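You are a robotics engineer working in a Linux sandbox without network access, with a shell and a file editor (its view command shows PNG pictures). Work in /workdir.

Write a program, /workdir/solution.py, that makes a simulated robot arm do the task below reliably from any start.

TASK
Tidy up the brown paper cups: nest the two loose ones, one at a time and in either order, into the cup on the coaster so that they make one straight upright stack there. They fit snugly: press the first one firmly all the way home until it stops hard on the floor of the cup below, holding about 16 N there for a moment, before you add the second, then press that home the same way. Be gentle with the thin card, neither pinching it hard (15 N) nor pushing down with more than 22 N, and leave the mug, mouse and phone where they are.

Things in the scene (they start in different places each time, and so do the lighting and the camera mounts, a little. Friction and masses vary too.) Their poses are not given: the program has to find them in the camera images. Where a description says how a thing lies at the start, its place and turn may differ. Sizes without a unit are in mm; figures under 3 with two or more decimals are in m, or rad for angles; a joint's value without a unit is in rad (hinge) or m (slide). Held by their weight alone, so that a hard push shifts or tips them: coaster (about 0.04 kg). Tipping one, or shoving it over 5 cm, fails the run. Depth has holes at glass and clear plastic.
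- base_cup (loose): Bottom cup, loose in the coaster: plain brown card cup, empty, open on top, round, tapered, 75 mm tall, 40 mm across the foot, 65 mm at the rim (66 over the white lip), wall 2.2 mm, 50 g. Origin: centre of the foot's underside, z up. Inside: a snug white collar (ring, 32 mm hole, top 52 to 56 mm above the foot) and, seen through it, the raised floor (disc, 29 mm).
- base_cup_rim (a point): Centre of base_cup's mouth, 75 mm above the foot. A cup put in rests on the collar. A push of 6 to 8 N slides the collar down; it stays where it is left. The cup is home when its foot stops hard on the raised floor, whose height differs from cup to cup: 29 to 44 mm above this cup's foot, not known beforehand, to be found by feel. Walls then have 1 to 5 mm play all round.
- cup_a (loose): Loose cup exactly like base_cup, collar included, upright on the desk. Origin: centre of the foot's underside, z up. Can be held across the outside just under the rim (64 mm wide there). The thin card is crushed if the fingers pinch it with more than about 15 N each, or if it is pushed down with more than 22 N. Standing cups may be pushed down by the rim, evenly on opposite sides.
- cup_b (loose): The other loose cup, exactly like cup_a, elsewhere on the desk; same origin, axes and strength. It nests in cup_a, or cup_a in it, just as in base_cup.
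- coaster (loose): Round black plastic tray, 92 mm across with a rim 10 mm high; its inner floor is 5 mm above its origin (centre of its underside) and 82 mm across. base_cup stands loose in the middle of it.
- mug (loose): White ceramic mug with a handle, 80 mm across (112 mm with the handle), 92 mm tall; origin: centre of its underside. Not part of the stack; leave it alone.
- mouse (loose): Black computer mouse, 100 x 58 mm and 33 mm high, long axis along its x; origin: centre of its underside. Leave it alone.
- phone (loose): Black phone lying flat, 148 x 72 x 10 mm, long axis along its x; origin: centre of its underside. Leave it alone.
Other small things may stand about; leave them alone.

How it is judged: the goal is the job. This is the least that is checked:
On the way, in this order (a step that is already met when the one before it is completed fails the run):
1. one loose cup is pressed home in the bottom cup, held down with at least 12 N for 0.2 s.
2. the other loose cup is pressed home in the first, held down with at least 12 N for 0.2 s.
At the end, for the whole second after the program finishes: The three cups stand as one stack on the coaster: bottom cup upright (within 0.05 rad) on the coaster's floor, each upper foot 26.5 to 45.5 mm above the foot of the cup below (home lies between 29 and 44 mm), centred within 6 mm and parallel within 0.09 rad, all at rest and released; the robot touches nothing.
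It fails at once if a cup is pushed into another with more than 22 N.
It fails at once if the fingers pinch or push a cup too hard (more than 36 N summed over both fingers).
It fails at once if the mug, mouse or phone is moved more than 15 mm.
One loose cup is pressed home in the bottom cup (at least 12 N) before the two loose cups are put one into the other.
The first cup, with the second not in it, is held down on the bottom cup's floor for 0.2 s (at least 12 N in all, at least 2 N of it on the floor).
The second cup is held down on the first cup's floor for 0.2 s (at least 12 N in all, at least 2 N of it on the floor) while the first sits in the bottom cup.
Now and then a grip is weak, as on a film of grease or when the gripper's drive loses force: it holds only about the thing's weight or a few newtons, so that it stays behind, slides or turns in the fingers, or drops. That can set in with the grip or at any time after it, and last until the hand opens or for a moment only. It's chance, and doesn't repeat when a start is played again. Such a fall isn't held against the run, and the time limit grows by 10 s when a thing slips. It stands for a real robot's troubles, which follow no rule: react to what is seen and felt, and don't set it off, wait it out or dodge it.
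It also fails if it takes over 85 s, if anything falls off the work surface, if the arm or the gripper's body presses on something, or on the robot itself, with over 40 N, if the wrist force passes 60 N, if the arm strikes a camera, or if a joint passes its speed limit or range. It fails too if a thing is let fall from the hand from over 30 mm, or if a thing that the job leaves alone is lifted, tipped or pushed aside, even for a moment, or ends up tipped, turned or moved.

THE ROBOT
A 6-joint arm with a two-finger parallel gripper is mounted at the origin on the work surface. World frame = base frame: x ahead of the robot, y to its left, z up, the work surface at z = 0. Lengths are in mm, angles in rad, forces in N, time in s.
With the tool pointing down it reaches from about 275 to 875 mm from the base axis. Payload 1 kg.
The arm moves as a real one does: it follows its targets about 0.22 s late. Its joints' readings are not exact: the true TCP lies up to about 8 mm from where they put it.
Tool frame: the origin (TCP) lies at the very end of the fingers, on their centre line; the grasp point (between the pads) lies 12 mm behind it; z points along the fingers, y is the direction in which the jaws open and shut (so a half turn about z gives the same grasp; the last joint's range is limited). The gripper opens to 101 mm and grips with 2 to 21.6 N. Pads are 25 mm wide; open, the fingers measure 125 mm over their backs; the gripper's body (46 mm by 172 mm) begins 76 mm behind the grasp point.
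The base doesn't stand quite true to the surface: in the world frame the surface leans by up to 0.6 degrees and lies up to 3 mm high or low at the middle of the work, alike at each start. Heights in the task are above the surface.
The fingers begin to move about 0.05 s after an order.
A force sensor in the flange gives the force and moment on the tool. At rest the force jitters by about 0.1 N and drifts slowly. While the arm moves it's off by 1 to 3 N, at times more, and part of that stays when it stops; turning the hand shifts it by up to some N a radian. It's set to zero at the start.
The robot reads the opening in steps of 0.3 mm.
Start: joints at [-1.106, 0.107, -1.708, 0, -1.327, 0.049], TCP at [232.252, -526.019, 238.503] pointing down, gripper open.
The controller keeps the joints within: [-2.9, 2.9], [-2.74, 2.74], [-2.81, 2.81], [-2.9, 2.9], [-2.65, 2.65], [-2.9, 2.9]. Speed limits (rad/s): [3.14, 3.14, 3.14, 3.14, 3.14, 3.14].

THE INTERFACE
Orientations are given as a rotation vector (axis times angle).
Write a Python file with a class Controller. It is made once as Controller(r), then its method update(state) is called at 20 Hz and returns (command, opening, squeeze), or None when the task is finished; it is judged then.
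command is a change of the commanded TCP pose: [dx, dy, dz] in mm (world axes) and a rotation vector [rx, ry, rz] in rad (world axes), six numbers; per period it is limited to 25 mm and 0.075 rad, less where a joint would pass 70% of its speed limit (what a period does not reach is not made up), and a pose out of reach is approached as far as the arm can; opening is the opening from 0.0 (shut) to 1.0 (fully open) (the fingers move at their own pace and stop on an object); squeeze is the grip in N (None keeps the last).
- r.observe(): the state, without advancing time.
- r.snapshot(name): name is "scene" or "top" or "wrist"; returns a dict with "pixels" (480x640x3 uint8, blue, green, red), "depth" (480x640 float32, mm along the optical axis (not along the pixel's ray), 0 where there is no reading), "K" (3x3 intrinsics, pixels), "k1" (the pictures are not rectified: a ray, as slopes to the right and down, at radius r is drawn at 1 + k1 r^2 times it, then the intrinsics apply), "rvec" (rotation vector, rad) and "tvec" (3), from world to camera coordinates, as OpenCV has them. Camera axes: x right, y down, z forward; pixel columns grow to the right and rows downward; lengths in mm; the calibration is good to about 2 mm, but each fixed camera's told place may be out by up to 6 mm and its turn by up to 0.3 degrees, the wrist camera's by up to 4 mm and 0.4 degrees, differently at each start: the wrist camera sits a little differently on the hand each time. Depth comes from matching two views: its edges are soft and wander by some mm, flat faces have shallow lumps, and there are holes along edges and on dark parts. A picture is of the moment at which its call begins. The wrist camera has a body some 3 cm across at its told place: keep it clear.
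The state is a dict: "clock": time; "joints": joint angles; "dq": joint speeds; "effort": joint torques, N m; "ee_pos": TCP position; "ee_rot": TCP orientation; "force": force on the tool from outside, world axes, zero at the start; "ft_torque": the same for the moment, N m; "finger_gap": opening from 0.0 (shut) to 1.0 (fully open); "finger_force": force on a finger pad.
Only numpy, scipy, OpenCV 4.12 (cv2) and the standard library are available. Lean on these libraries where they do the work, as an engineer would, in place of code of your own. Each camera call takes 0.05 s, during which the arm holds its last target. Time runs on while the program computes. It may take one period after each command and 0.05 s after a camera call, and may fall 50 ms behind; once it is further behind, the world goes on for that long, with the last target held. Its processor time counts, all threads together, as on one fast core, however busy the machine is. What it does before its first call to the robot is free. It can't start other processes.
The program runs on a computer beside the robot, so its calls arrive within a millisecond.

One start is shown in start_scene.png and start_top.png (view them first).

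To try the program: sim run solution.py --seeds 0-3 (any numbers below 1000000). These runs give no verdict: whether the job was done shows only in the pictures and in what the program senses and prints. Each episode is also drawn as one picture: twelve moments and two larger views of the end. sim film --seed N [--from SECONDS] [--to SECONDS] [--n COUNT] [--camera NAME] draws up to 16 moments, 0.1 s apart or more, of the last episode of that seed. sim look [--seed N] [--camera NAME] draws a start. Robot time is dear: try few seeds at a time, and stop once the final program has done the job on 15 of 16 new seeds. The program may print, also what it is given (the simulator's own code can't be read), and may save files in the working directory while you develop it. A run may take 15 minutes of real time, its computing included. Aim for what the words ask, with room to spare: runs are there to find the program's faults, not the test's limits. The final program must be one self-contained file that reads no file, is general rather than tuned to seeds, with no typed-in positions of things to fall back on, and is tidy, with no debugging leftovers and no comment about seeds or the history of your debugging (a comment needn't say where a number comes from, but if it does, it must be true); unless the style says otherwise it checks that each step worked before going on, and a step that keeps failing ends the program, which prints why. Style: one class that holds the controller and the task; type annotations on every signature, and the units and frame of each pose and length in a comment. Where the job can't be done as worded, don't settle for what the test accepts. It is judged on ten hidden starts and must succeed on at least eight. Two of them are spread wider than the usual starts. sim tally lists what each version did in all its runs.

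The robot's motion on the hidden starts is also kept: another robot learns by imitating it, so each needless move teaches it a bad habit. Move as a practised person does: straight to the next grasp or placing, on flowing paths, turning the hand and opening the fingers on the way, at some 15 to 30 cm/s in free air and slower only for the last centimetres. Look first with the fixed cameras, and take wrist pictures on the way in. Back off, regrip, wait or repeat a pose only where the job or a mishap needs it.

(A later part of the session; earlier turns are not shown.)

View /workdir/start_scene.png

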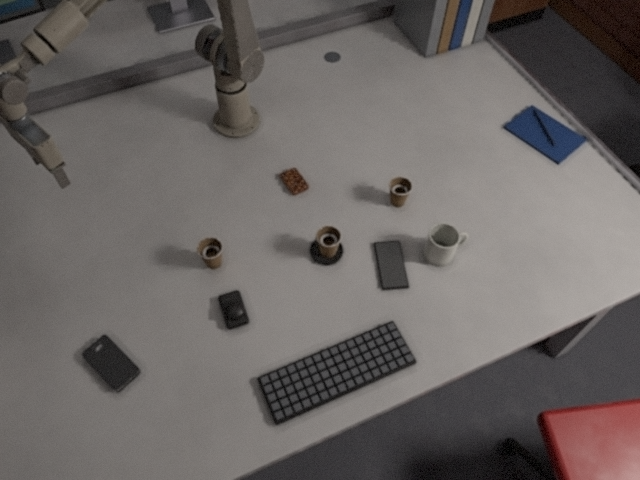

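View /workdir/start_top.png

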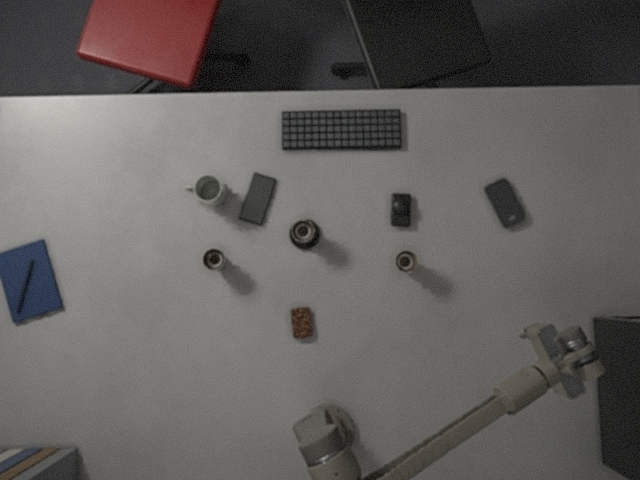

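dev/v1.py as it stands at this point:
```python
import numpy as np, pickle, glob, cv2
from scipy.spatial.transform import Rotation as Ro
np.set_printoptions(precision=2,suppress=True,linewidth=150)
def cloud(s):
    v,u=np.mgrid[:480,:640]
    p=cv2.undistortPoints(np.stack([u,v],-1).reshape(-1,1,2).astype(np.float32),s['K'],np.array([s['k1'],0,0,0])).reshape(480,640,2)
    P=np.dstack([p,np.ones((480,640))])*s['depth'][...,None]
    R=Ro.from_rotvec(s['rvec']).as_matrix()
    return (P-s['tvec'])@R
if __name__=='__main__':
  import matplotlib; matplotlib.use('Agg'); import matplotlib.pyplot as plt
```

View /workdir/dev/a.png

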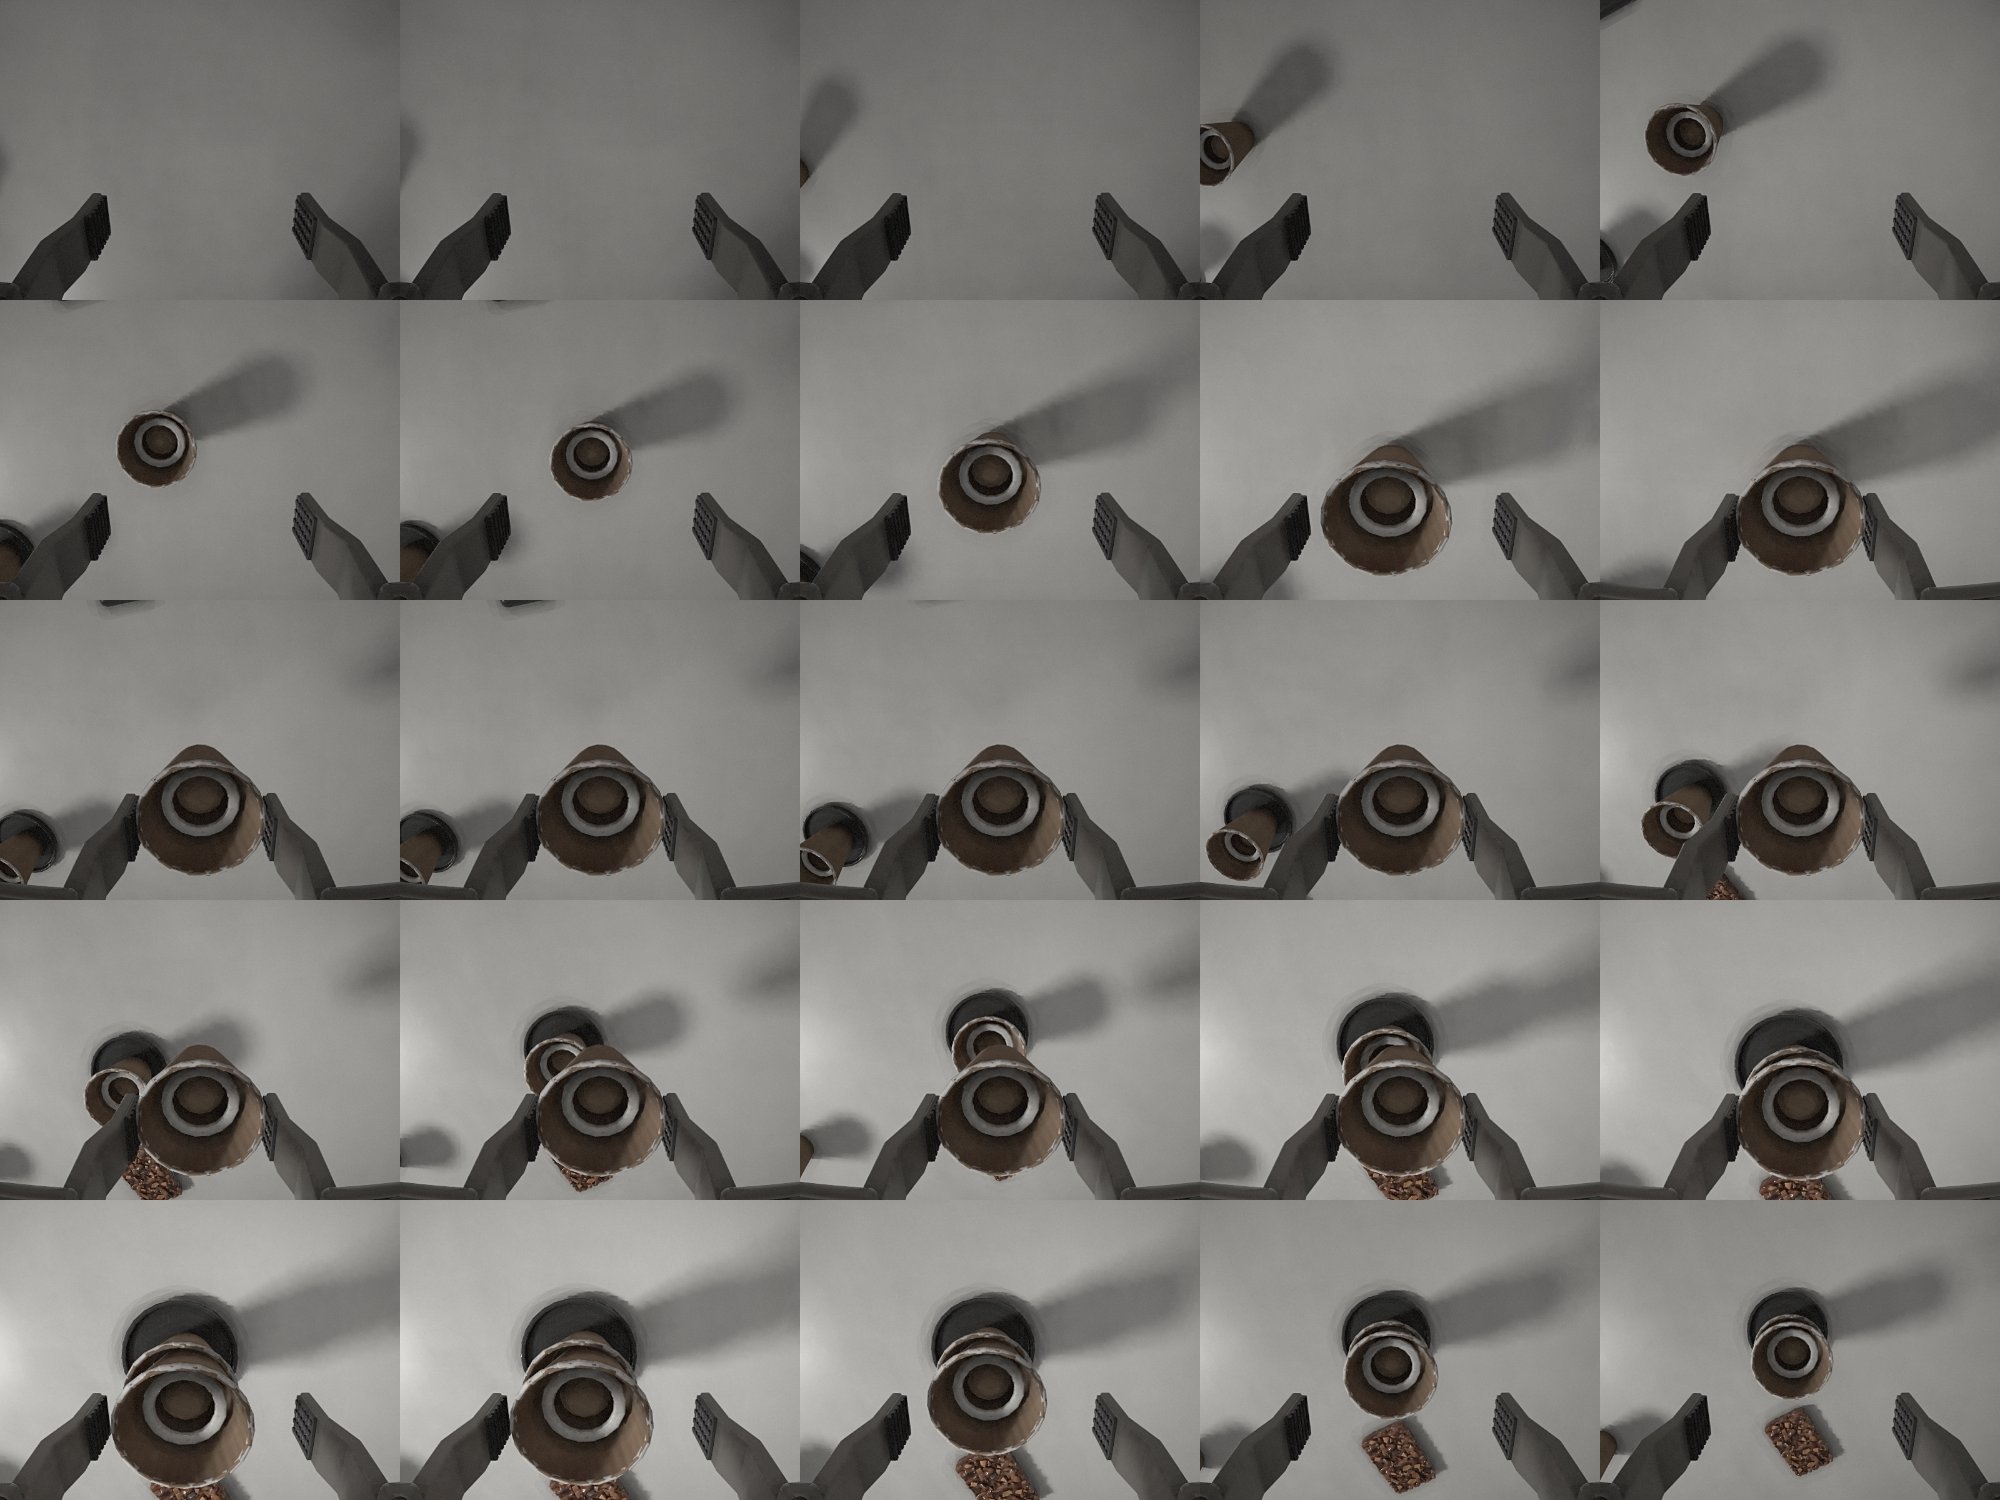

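```bash
cd /workdir/dev; cat > v4.py <<'E'
from v1 import *
log,pics=pickle.load(open('p1.pkl','rb'))
R0=Ro.from_euler('z',-.4)*Ro.from_euler('x',np.pi)
for l in log[30::12]: print(l['clock'],l['tag'],(Ro.from_rotvec(l['ee_rot'])*R0.inv()).as_rotvec()*1000,l['force'],l['joints'],l['effort'])
W=[p for p in pics if p[0]=='wrist']
rows=[]
for i in (6,9,16,19,20):
    n,tag,st,s=W[i];P=cloud(s);print(i,tag,st['ee_pos'])
    z=cv2.applyColorMap(np.clip((P[...,2]-(0 if i!=16 else 0))*(3 if i<10 else 1.3),0,255).astype(np.uint8),cv2.COLORMAP_JET);z[s['depth']==0]=0
    rows.append(np.vstack([cv2.convertScaleAbs(s['pixels'],alpha=1.5)[100:,130:510],z[100:,130:510]]))
cv2.imwrite('a.png',np.hstack(rows))
# radial profile
im=np.zeros((900,1500,3),np.uint8)
for j,i in enumerate((6,8,9)):
    n,tag,st,s=W[i];P=cloud(s);ok=s['depth']>0
    k=ok&(P[...,2]>68)&(P[...,2]<80)&(np.linalg.norm(P[...,:2]-[498,-246],axis=-1)<42)&(s['pixels'][...,2]>s['pixels'][...,0]+8.)
    q=P[k][:,:2];A=np.c_[2*q,np.ones(len(q))];c=np.linalg.lstsq(A,(q*q).sum(1),rcond=None)[0][:2];print(c)
    r=np.linalg.norm(P[...,:2]-c,axis=-1);k=ok&(r<48)
    x=(r[k]*10).astype(int)+j*500;y=np.clip(850-P[k][:,2]*10,0,899).astype(int);im[y,x]=np.clip(s['pixels'][k]*2.5,0,255)
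    cv2.line(im,(j*500+200,850),(j*500+325,100),(0,255,0));cv2.line(im,(j*500+178,850),(j*500+303,100),(0,255,0))
cv2.imwrite('b.png',im)
E
python3 v4.py
```

View /workdir/dev/a.png

View /workdir/dev/b.png

View /workdir/pics/film_7_3.png

```text
1.85 go [ -3.52  -6.94 -30.8 ] [-1.17  0.   -0.56] [-0.44  0.11 -1.86 -0.   -1.17 -0.01] [ -0.7  -15.56  13.9   -0.7    0.12   0.03]
2.45 above [-5.59 -7.7  -0.15] [-1.83 -0.06 -0.99] [-0.41  0.12 -1.85 -0.   -1.16 -0.01] [  0.82 -14.92  13.77  -0.67   0.     0.03]
3.1 above [-4.86 -6.07  0.82] [-2.13 -0.36 -0.47] [-0.41  0.16 -1.88 -0.   -1.09 -0.01] [  0.77 -16.21  12.05  -0.49   0.11  -0.03]
3.7 above [-5.8  -8.18  0.73] [-2.04  0.19 -0.71] [-0.41  0.18 -1.89 -0.   -1.06 -0.01] [  0.87 -15.62  11.51  -0.47   0.17  -0.03]
4.35 above [-4.82 -5.98  0.78] [-1.95 -0.08 -0.91] [-0.41  0.22 -1.91 -0.   -1.01 -0.01] [  0.65 -16.8   11.31  -0.34   0.04  -0.03]
4.95 close [-5.8  -8.06  0.88] [-2.27  0.79 -0.06] [-0.41  0.23 -1.92 -0.   -0.98 -0.01] [  0.55 -16.32  10.9   -0.33   0.19  -0.  ]
5.6 close [-5.5  -8.11  0.55] [-1.27  0.17 -0.06] [-0.41  0.23 -1.92 -0.   -0.98 -0.01] [  0.26 -16.04  10.62  -0.36   0.13   0.03]
6.25 lift [-4.59 -5.76  0.58] [-1.03 -0.29 -0.91] [-0.41  0.23 -1.92 -0.   -0.99 -0.01] [  0.19 -20.    12.19  -0.36  -0.21   0.02]
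6.85 lift [-6.16 -9.79  0.41] [-1.66  0.32 -1.89] [-0.41  0.12 -1.86 -0.   -1.15 -0.01] [  0.19 -16.49  13.66  -0.48  -0.14  -0.05]
7.45 carry [-4.77 -6.61  0.66] [-1.75  0.48 -1.6 ] [-0.41  0.09 -1.83 -0.   -1.21 -0.01] [ -0.05 -16.99  14.29  -0.71  -0.16  -0.  ]
8.2 carry [-6.74 -8.88  0.43] [-1.72 -1.2  -1.5 ] [-0.33  0.03 -1.89 -0.   -1.21  0.07] [  2.29 -16.65  12.17  -0.56  -0.05   0.01]
8.9 carry [ -5.29 -10.41   1.41] [-1.41 -0.28 -1.84] [-0.08 -0.12 -2.04 -0.   -1.22  0.32] [  0.88 -11.57  12.69  -0.62  -0.1    0.09]
9.6 carry [-5.4  -8.4   1.09] [-1.83  0.05 -0.99] [ 0.09 -0.18 -2.08 -0.01 -1.23  0.5 ] [  0.49 -10.55  12.75  -0.71  -0.17   0.01]
10.35 down [-5.56 -8.59  0.61] [-1.74 -0.18 -1.1 ] [ 0.1  -0.18 -2.09 -0.01 -1.22  0.5 ] [ 0.86 -7.82 12.42 -0.57  0.13  0.04]
10.95 down [-5.62 -6.28  0.69] [-1.6   0.76 -1.94] [ 0.1  -0.13 -2.13 -0.01 -1.14  0.5 ] [ 0.8  -9.69 12.54 -0.55  0.09  0.08]
11.6 press [-5.32 -8.1   0.74] [-1.8   0.05 -1.31] [ 0.1  -0.12 -2.14 -0.01 -1.12  0.5 ] [ 0.65 -8.96 11.96 -0.75  0.09  0.07]
12.2 press [-5.51 -7.53  0.73] [-1.87  0.48 -1.05] [ 0.1  -0.11 -2.14 -0.01 -1.11  0.5 ] [ 0.46 -9.24 11.93 -0.69  0.08  0.02]
12.8 press [-5.54 -7.77  0.72] [-1.71  0.5  -0.71] [ 0.1  -0.11 -2.15 -0.01 -1.09  0.5 ] [ 0.35 -9.41 11.83 -0.69  0.08  0.03]
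13.4 press [ -5.54 -12.39   0.94] [-1.71  0.83  4.01] [ 0.1  -0.1  -2.15 -0.01 -1.08  0.5 ] [ 0.18 -7.28  9.53 -0.48  0.12  0.02]
14.0 press [ -7.22 -16.78   1.55] [-2.8   0.67  9.52] [ 0.1  -0.09 -2.15 -0.01 -1.07  0.5 ] [ 0.14 -5.44  7.53 -0.24  0.33  0.06]
14.6 press [ -6.83 -17.77   1.54] [-3.05  0.59  9.02] [ 0.1  -0.09 -2.15 -0.01 -1.06  0.5 ] [ 0.13 -5.22  7.48 -0.12  0.29  0.04]
15.2 press [ -6.25 -18.7    1.41] [-1.92  0.44  9.42] [ 0.1  -0.09 -2.15 -0.01 -1.06  0.5 ] [ 0.06 -5.2   7.11 -0.24  0.29 -0.  ]
15.8 press [ -6.   -19.46   1.44] [-1.48  0.73  9.85] [ 0.1  -0.08 -2.16 -0.01 -1.05  0.5 ] [ 0.07 -5.18  7.03 -0.21  0.18  0.06]
16.4 press [ -5.89 -20.27   1.27] [-2.35  0.59 10.27] [ 0.1  -0.08 -2.16 -0.01 -1.05  0.5 ] [ 0.14 -4.96  6.7  -0.18  0.21  0.02]
17.0 press [ -5.54 -21.06   1.11] [-2.28  1.65 10.39] [ 0.1  -0.08 -2.16 -0.01 -1.04  0.5 ] [ 0.13 -4.99  6.6  -0.23  0.13  0.02]
17.6 press [ -5.14 -22.04   0.9 ] [-1.56  1.9  10.43] [ 0.1  -0.07 -2.16 -0.01 -1.03  0.5 ] [ 0.14 -4.83  6.36 -0.22  0.22  0.02]
18.2 press [ -5.17 -23.55   0.94] [-1.73  1.41 12.27] [ 0.1  -0.07 -2.16 -0.01 -1.03  0.5 ] [ 0.02 -4.42  5.77 -0.3   0.22 -0.03]
18.8 hold [ -5.61 -27.03   0.83] [-2.38  1.48 14.57] [ 0.1  -0.07 -2.16 -0.01 -1.02  0.5 ] [ 0.19 -3.1   4.69 -0.25  0.26 -0.07]
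19.4 hold [ -5.89 -28.09   0.95] [-2.47  0.94 14.98] [ 0.1  -0.07 -2.16 -0.01 -1.02  0.5 ] [ 0.14 -2.85  4.38 -0.19  0.33  0.03]
20.0 hold [ -5.86 -28.05   0.9 ] [-2.83  1.45 15.8 ] [ 0.1  -0.07 -2.16 -0.01 -1.02  0.5 ] [ 0.09 -2.85  4.45 -0.33  0.22  0.07]
20.65 open [-6.21 -3.65  0.89] [-1.57  0.6  -0.31] [ 0.1  -0.06 -2.18 -0.01 -1.02  0.5 ] [ 0.05 -9.86 11.76 -0.49 -0.13  0.  ]
21.3 up [-6.38 -1.31  0.69] [-1.19  0.2  -0.53] [ 0.1  -0.06 -2.18 -0.01 -1.02  0.5 ] [  0.08 -12.86  12.99  -0.45  -0.1    0.03]
22.05 up [ -5.34 -10.23   0.86] [-1.11  0.75 -1.14] [ 0.1  -0.17 -2.09 -0.01 -1.2   0.5 ] [ 0.02 -8.83 13.11 -0.31 -0.11 -0.07]
6 above [ 497.61 -247.47  155.63]
9 close [ 498.05 -247.04   62.73]
16 carry [453.92 -17.74 186.93]
19 hold [456.32  15.02 100.53]
20 open [444.32  14.23  87.29]
[ 504.33 -241.65]
[ 504.21 -242.24]
[ 501.68 -249.23]
```

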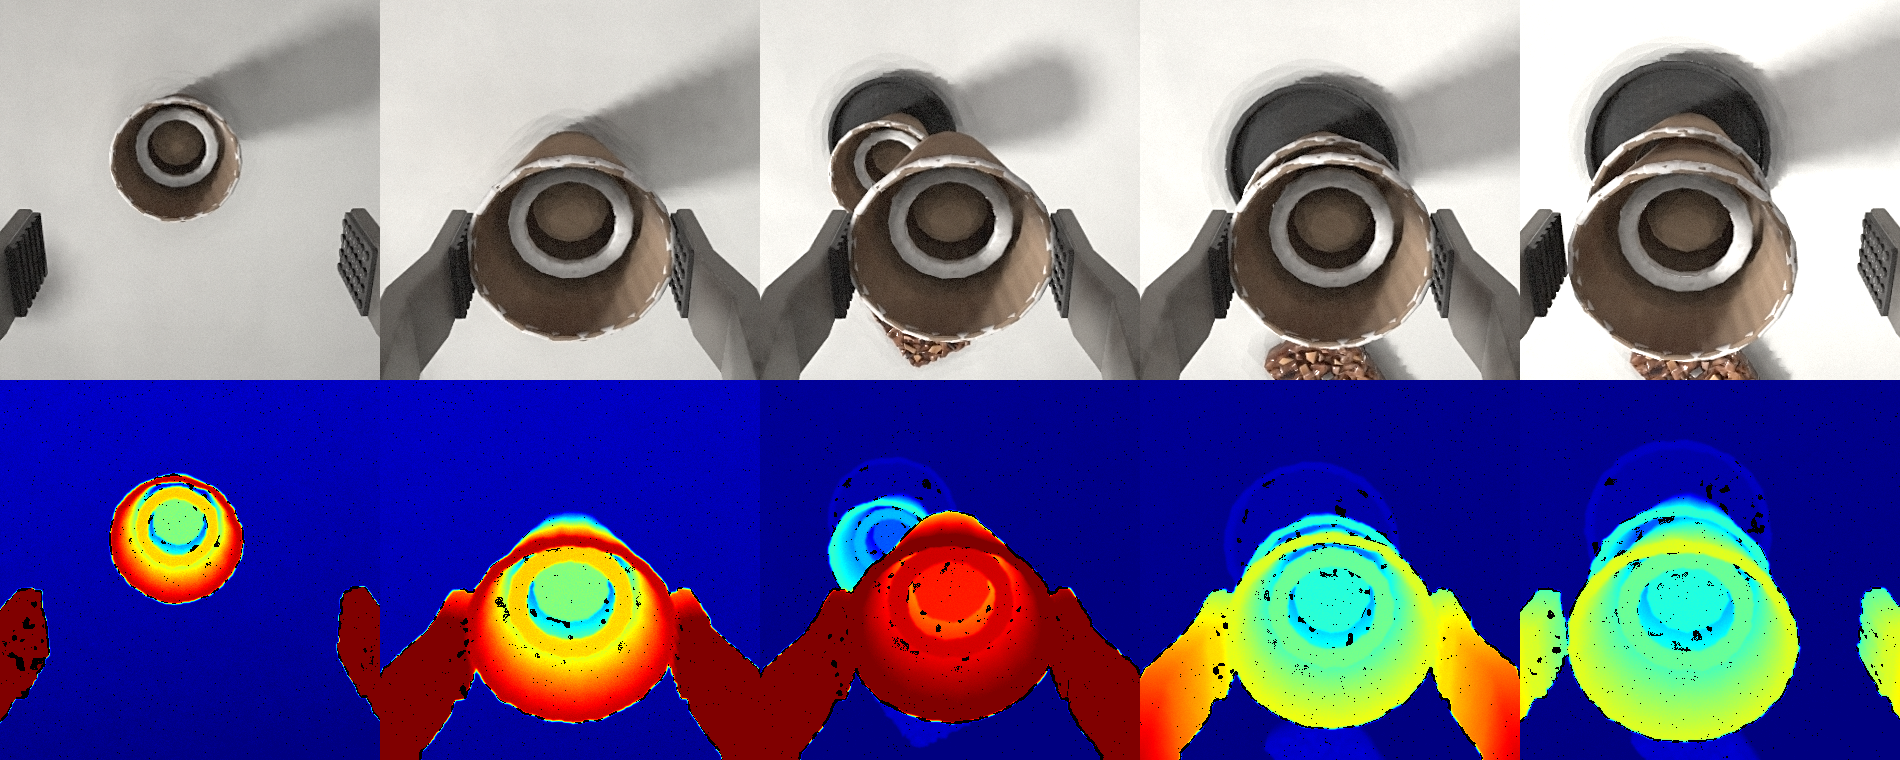

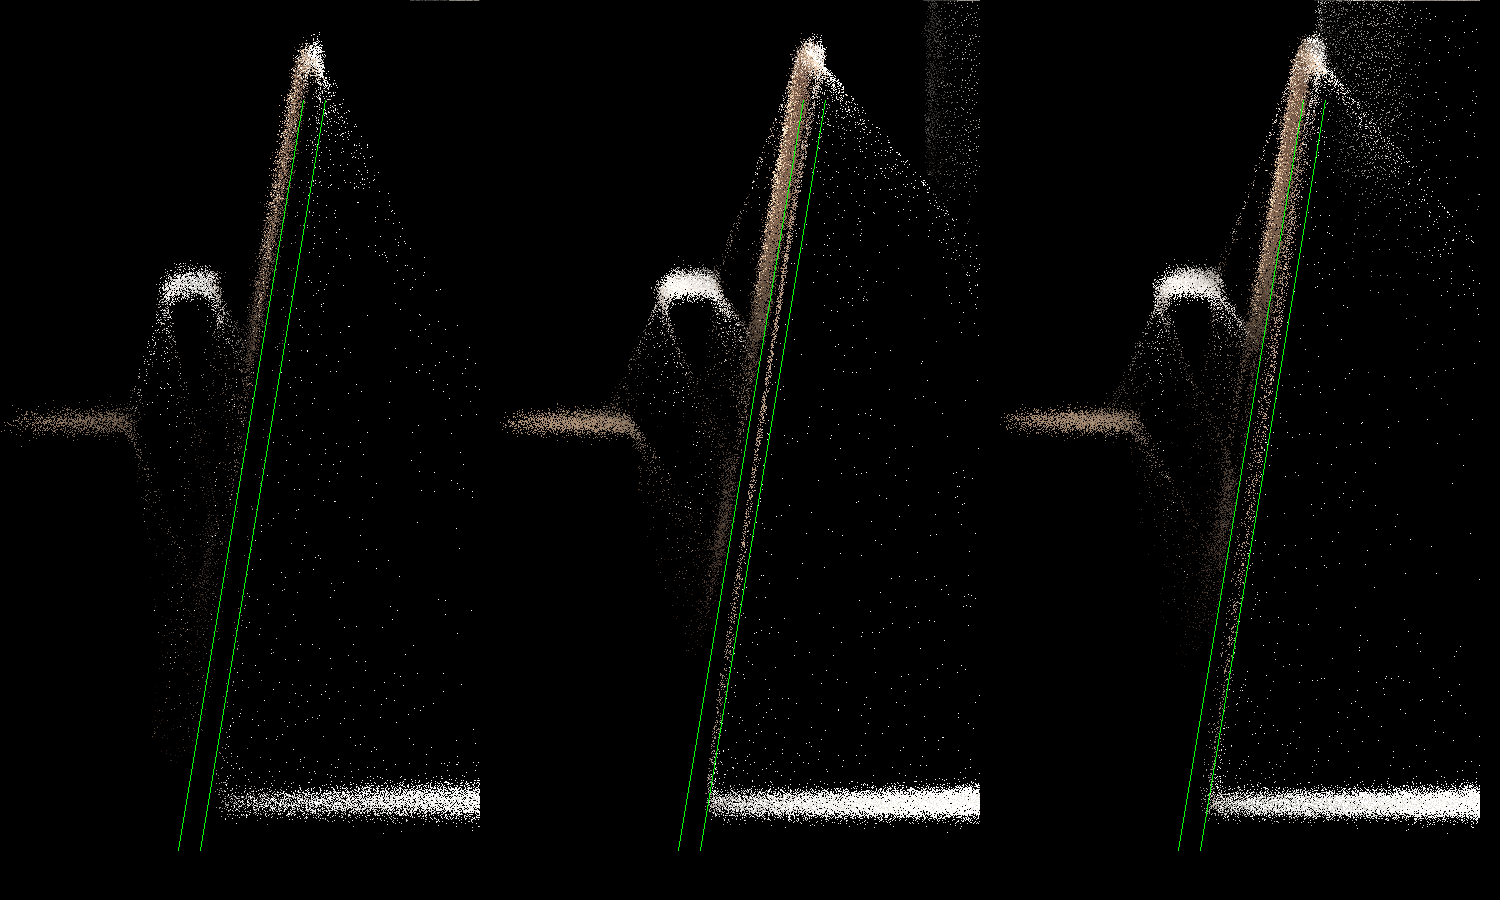

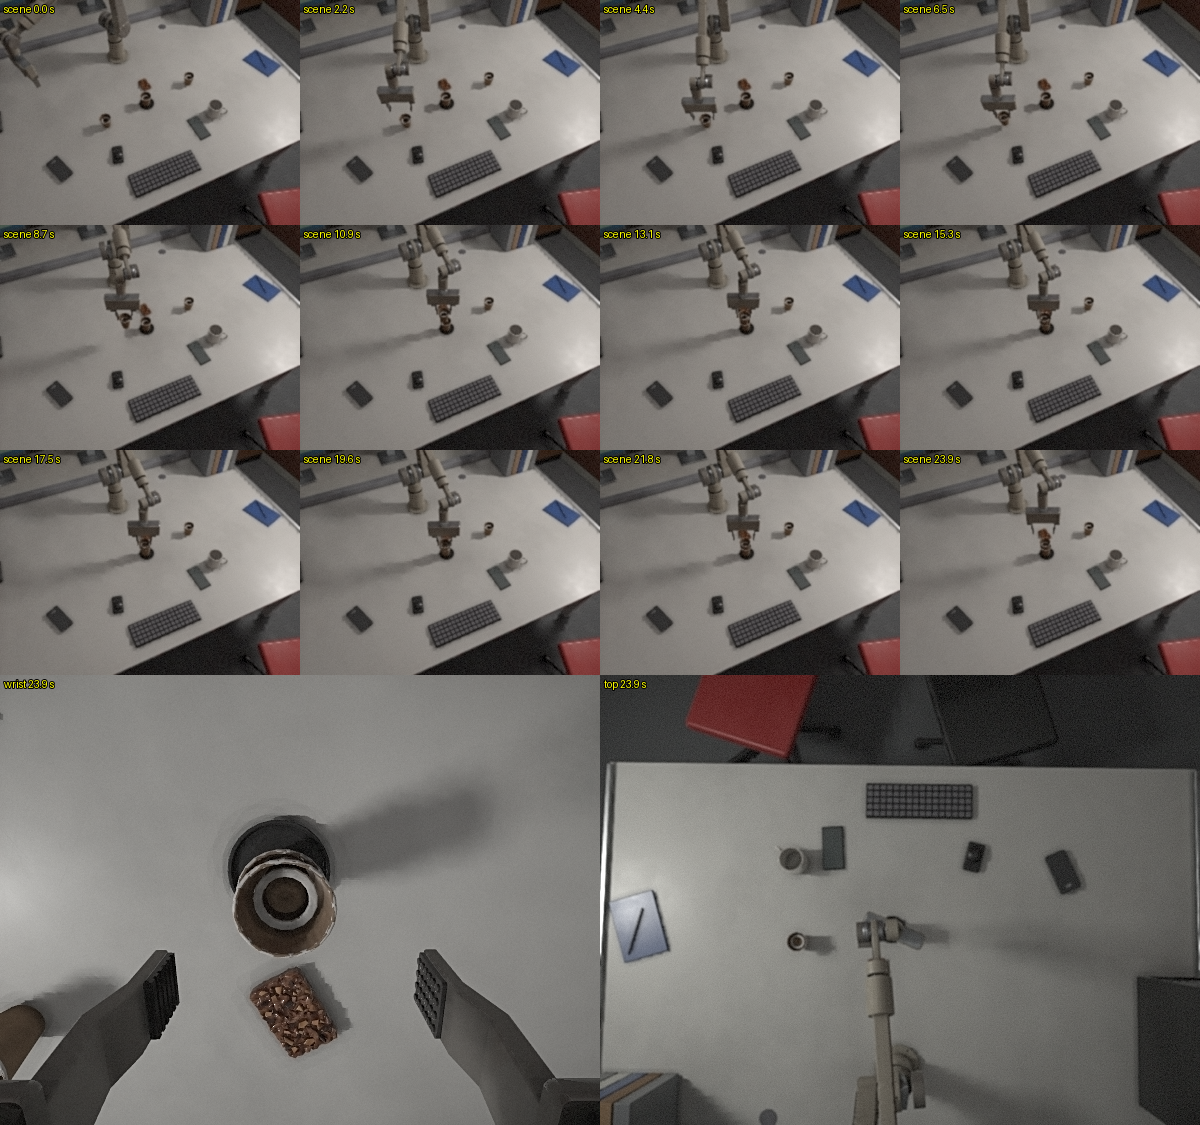

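```bash
cd /workdir/dev; cat > v5.py <<'E'
from v1 import *
from scipy.optimize import least_squares
for f in sorted(glob.glob('start_*.pkl')):
    d=pickle.load(open(f,'rb'))
    s=d['wrist'];W=cloud(s);st=d['st'];Rt=Ro.from_rotvec(st['ee_rot']).as_matrix()
    T=((W-st['ee_pos'])@Rt)[(s['depth']>0)&(s['depth']<220)]
    out=[]
    for sg in(-1,1):
        Q=T[T[:,1]*sg>0]
        q=Q[(Q[:,2]>-60)&(Q[:,2]<-10)]; x=np.percentile(q[:,0],95); x=np.median(q[q[:,0]>x-1.5,0])
        q=Q[(abs(Q[:,2]+14)<6)&(Q[:,0]<x-4)&(Q[:,0]>x-18)]; y=np.median(q[:,1])
        q=Q[(Q[:,0]>x-2)&(Q[:,2]>-20)]; z=np.percentile(q[:,2],98)
        out+=[x,y,z]
    print(np.array(out),(out[1]+out[4])/2)
im=np.zeros((900,1200,3),np.uint8)
k=T[:,1]>0
im[np.clip(800+T[k,2]*8,0,899).astype(int),np.clip((T[k,1]-30)*8,0,599).astype(int)]=255
im[np.clip(800+T[k,2]*8,0,899).astype(int),np.clip(900+T[k,0]*8,600,1199).astype(int)]=255
cv2.imwrite('a.png',im)
log,pics=pickle.load(open('p1.pkl','rb'))
L=[l for l in log if l['clock']<12.5]
t=np.array([l['clock'] for l in L]);C=np.array([l['cmd'] for l in L]);E=np.array([l['ee_pos'] for l in L])
ti=np.r_[t[1:]-.05,t[-1]]
def res(x):
    tt=np.arange(0,t[-1]+.01,.005);u=C[np.clip(np.searchsorted(ti,tt-x[0])-1,0,None)];m=u[0].copy();M=[]
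    for a in u: m=m+(a-m)*(1-np.exp(-.005/x[1]));M.append(m)
    M=np.array(M);r=np.array([np.interp(t,tt,M[:,i]) for i in range(3)]).T-E;r=r[t>1];return r-r.mean(0)
for dl in(.025,.05,.075,.1,.125):
    print(dl,[(ta,round(res([dl,ta]).std(),2)) for ta in(.08,.1,.12,.14,.16,.18)])
E
python3 v5.py; cd ..; for s in 11 12; do sim look --seed $s --camera top; done
```

View /workdir/dev/a.png

```text
[ 10.96 -48.68  -2.66  11.1   52.35  -2.08] 1.8379398549081856
[ 11.54 -52.37  -1.91  11.89  48.06  -1.6 ] -2.1551291787243763
[ 10.26 -49.53  -0.47  10.03  51.54  -0.77] 1.008017241039454
[ 13.18 -49.87  -1.76  13.21  51.16  -1.65] 0.6463709045069415
[ 16.   -48.92   1.26  15.69  51.92   0.79] 1.4986492478780633
[ 13.64 -49.85   1.45  14.25  50.99   1.77] 0.5680657776207738
0.025 [(0.08, np.float64(7.36)), (0.1, np.float64(6.22)), (0.12, np.float64(5.1)), (0.14, np.float64(4.02)), (0.16, np.float64(3.0)), (0.18, np.float64(2.12))]
0.05 [(0.08, np.float64(5.67)), (0.1, np.float64(4.58)), (0.12, np.float64(3.51)), (0.14, np.float64(2.47)), (0.16, np.float64(1.56)), (0.18, np.float64(1.14))]
0.075 [(0.08, np.float64(4.55)), (0.1, np.float64(3.43)), (0.12, np.float64(2.34)), (0.14, np.float64(1.35)), (0.16, np.float64(0.86)), (0.18, np.float64(1.48))]
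0.1 [(0.08, np.float64(3.01)), (0.1, np.float64(1.93)), (0.12, np.float64(0.95)), (0.14, np.float64(0.76)), (0.16, np.float64(1.66)), (0.18, np.float64(2.72))]
0.125 [(0.08, np.float64(1.82)), (0.1, np.float64(0.83)), (0.12, np.float64(0.84)), (0.14, np.float64(1.82)), (0.16, np.float64(2.91)), (0.18, np.float64(4.0))]
picture: /workdir/pics/look_1.png
picture: /workdir/pics/look_2.png
```

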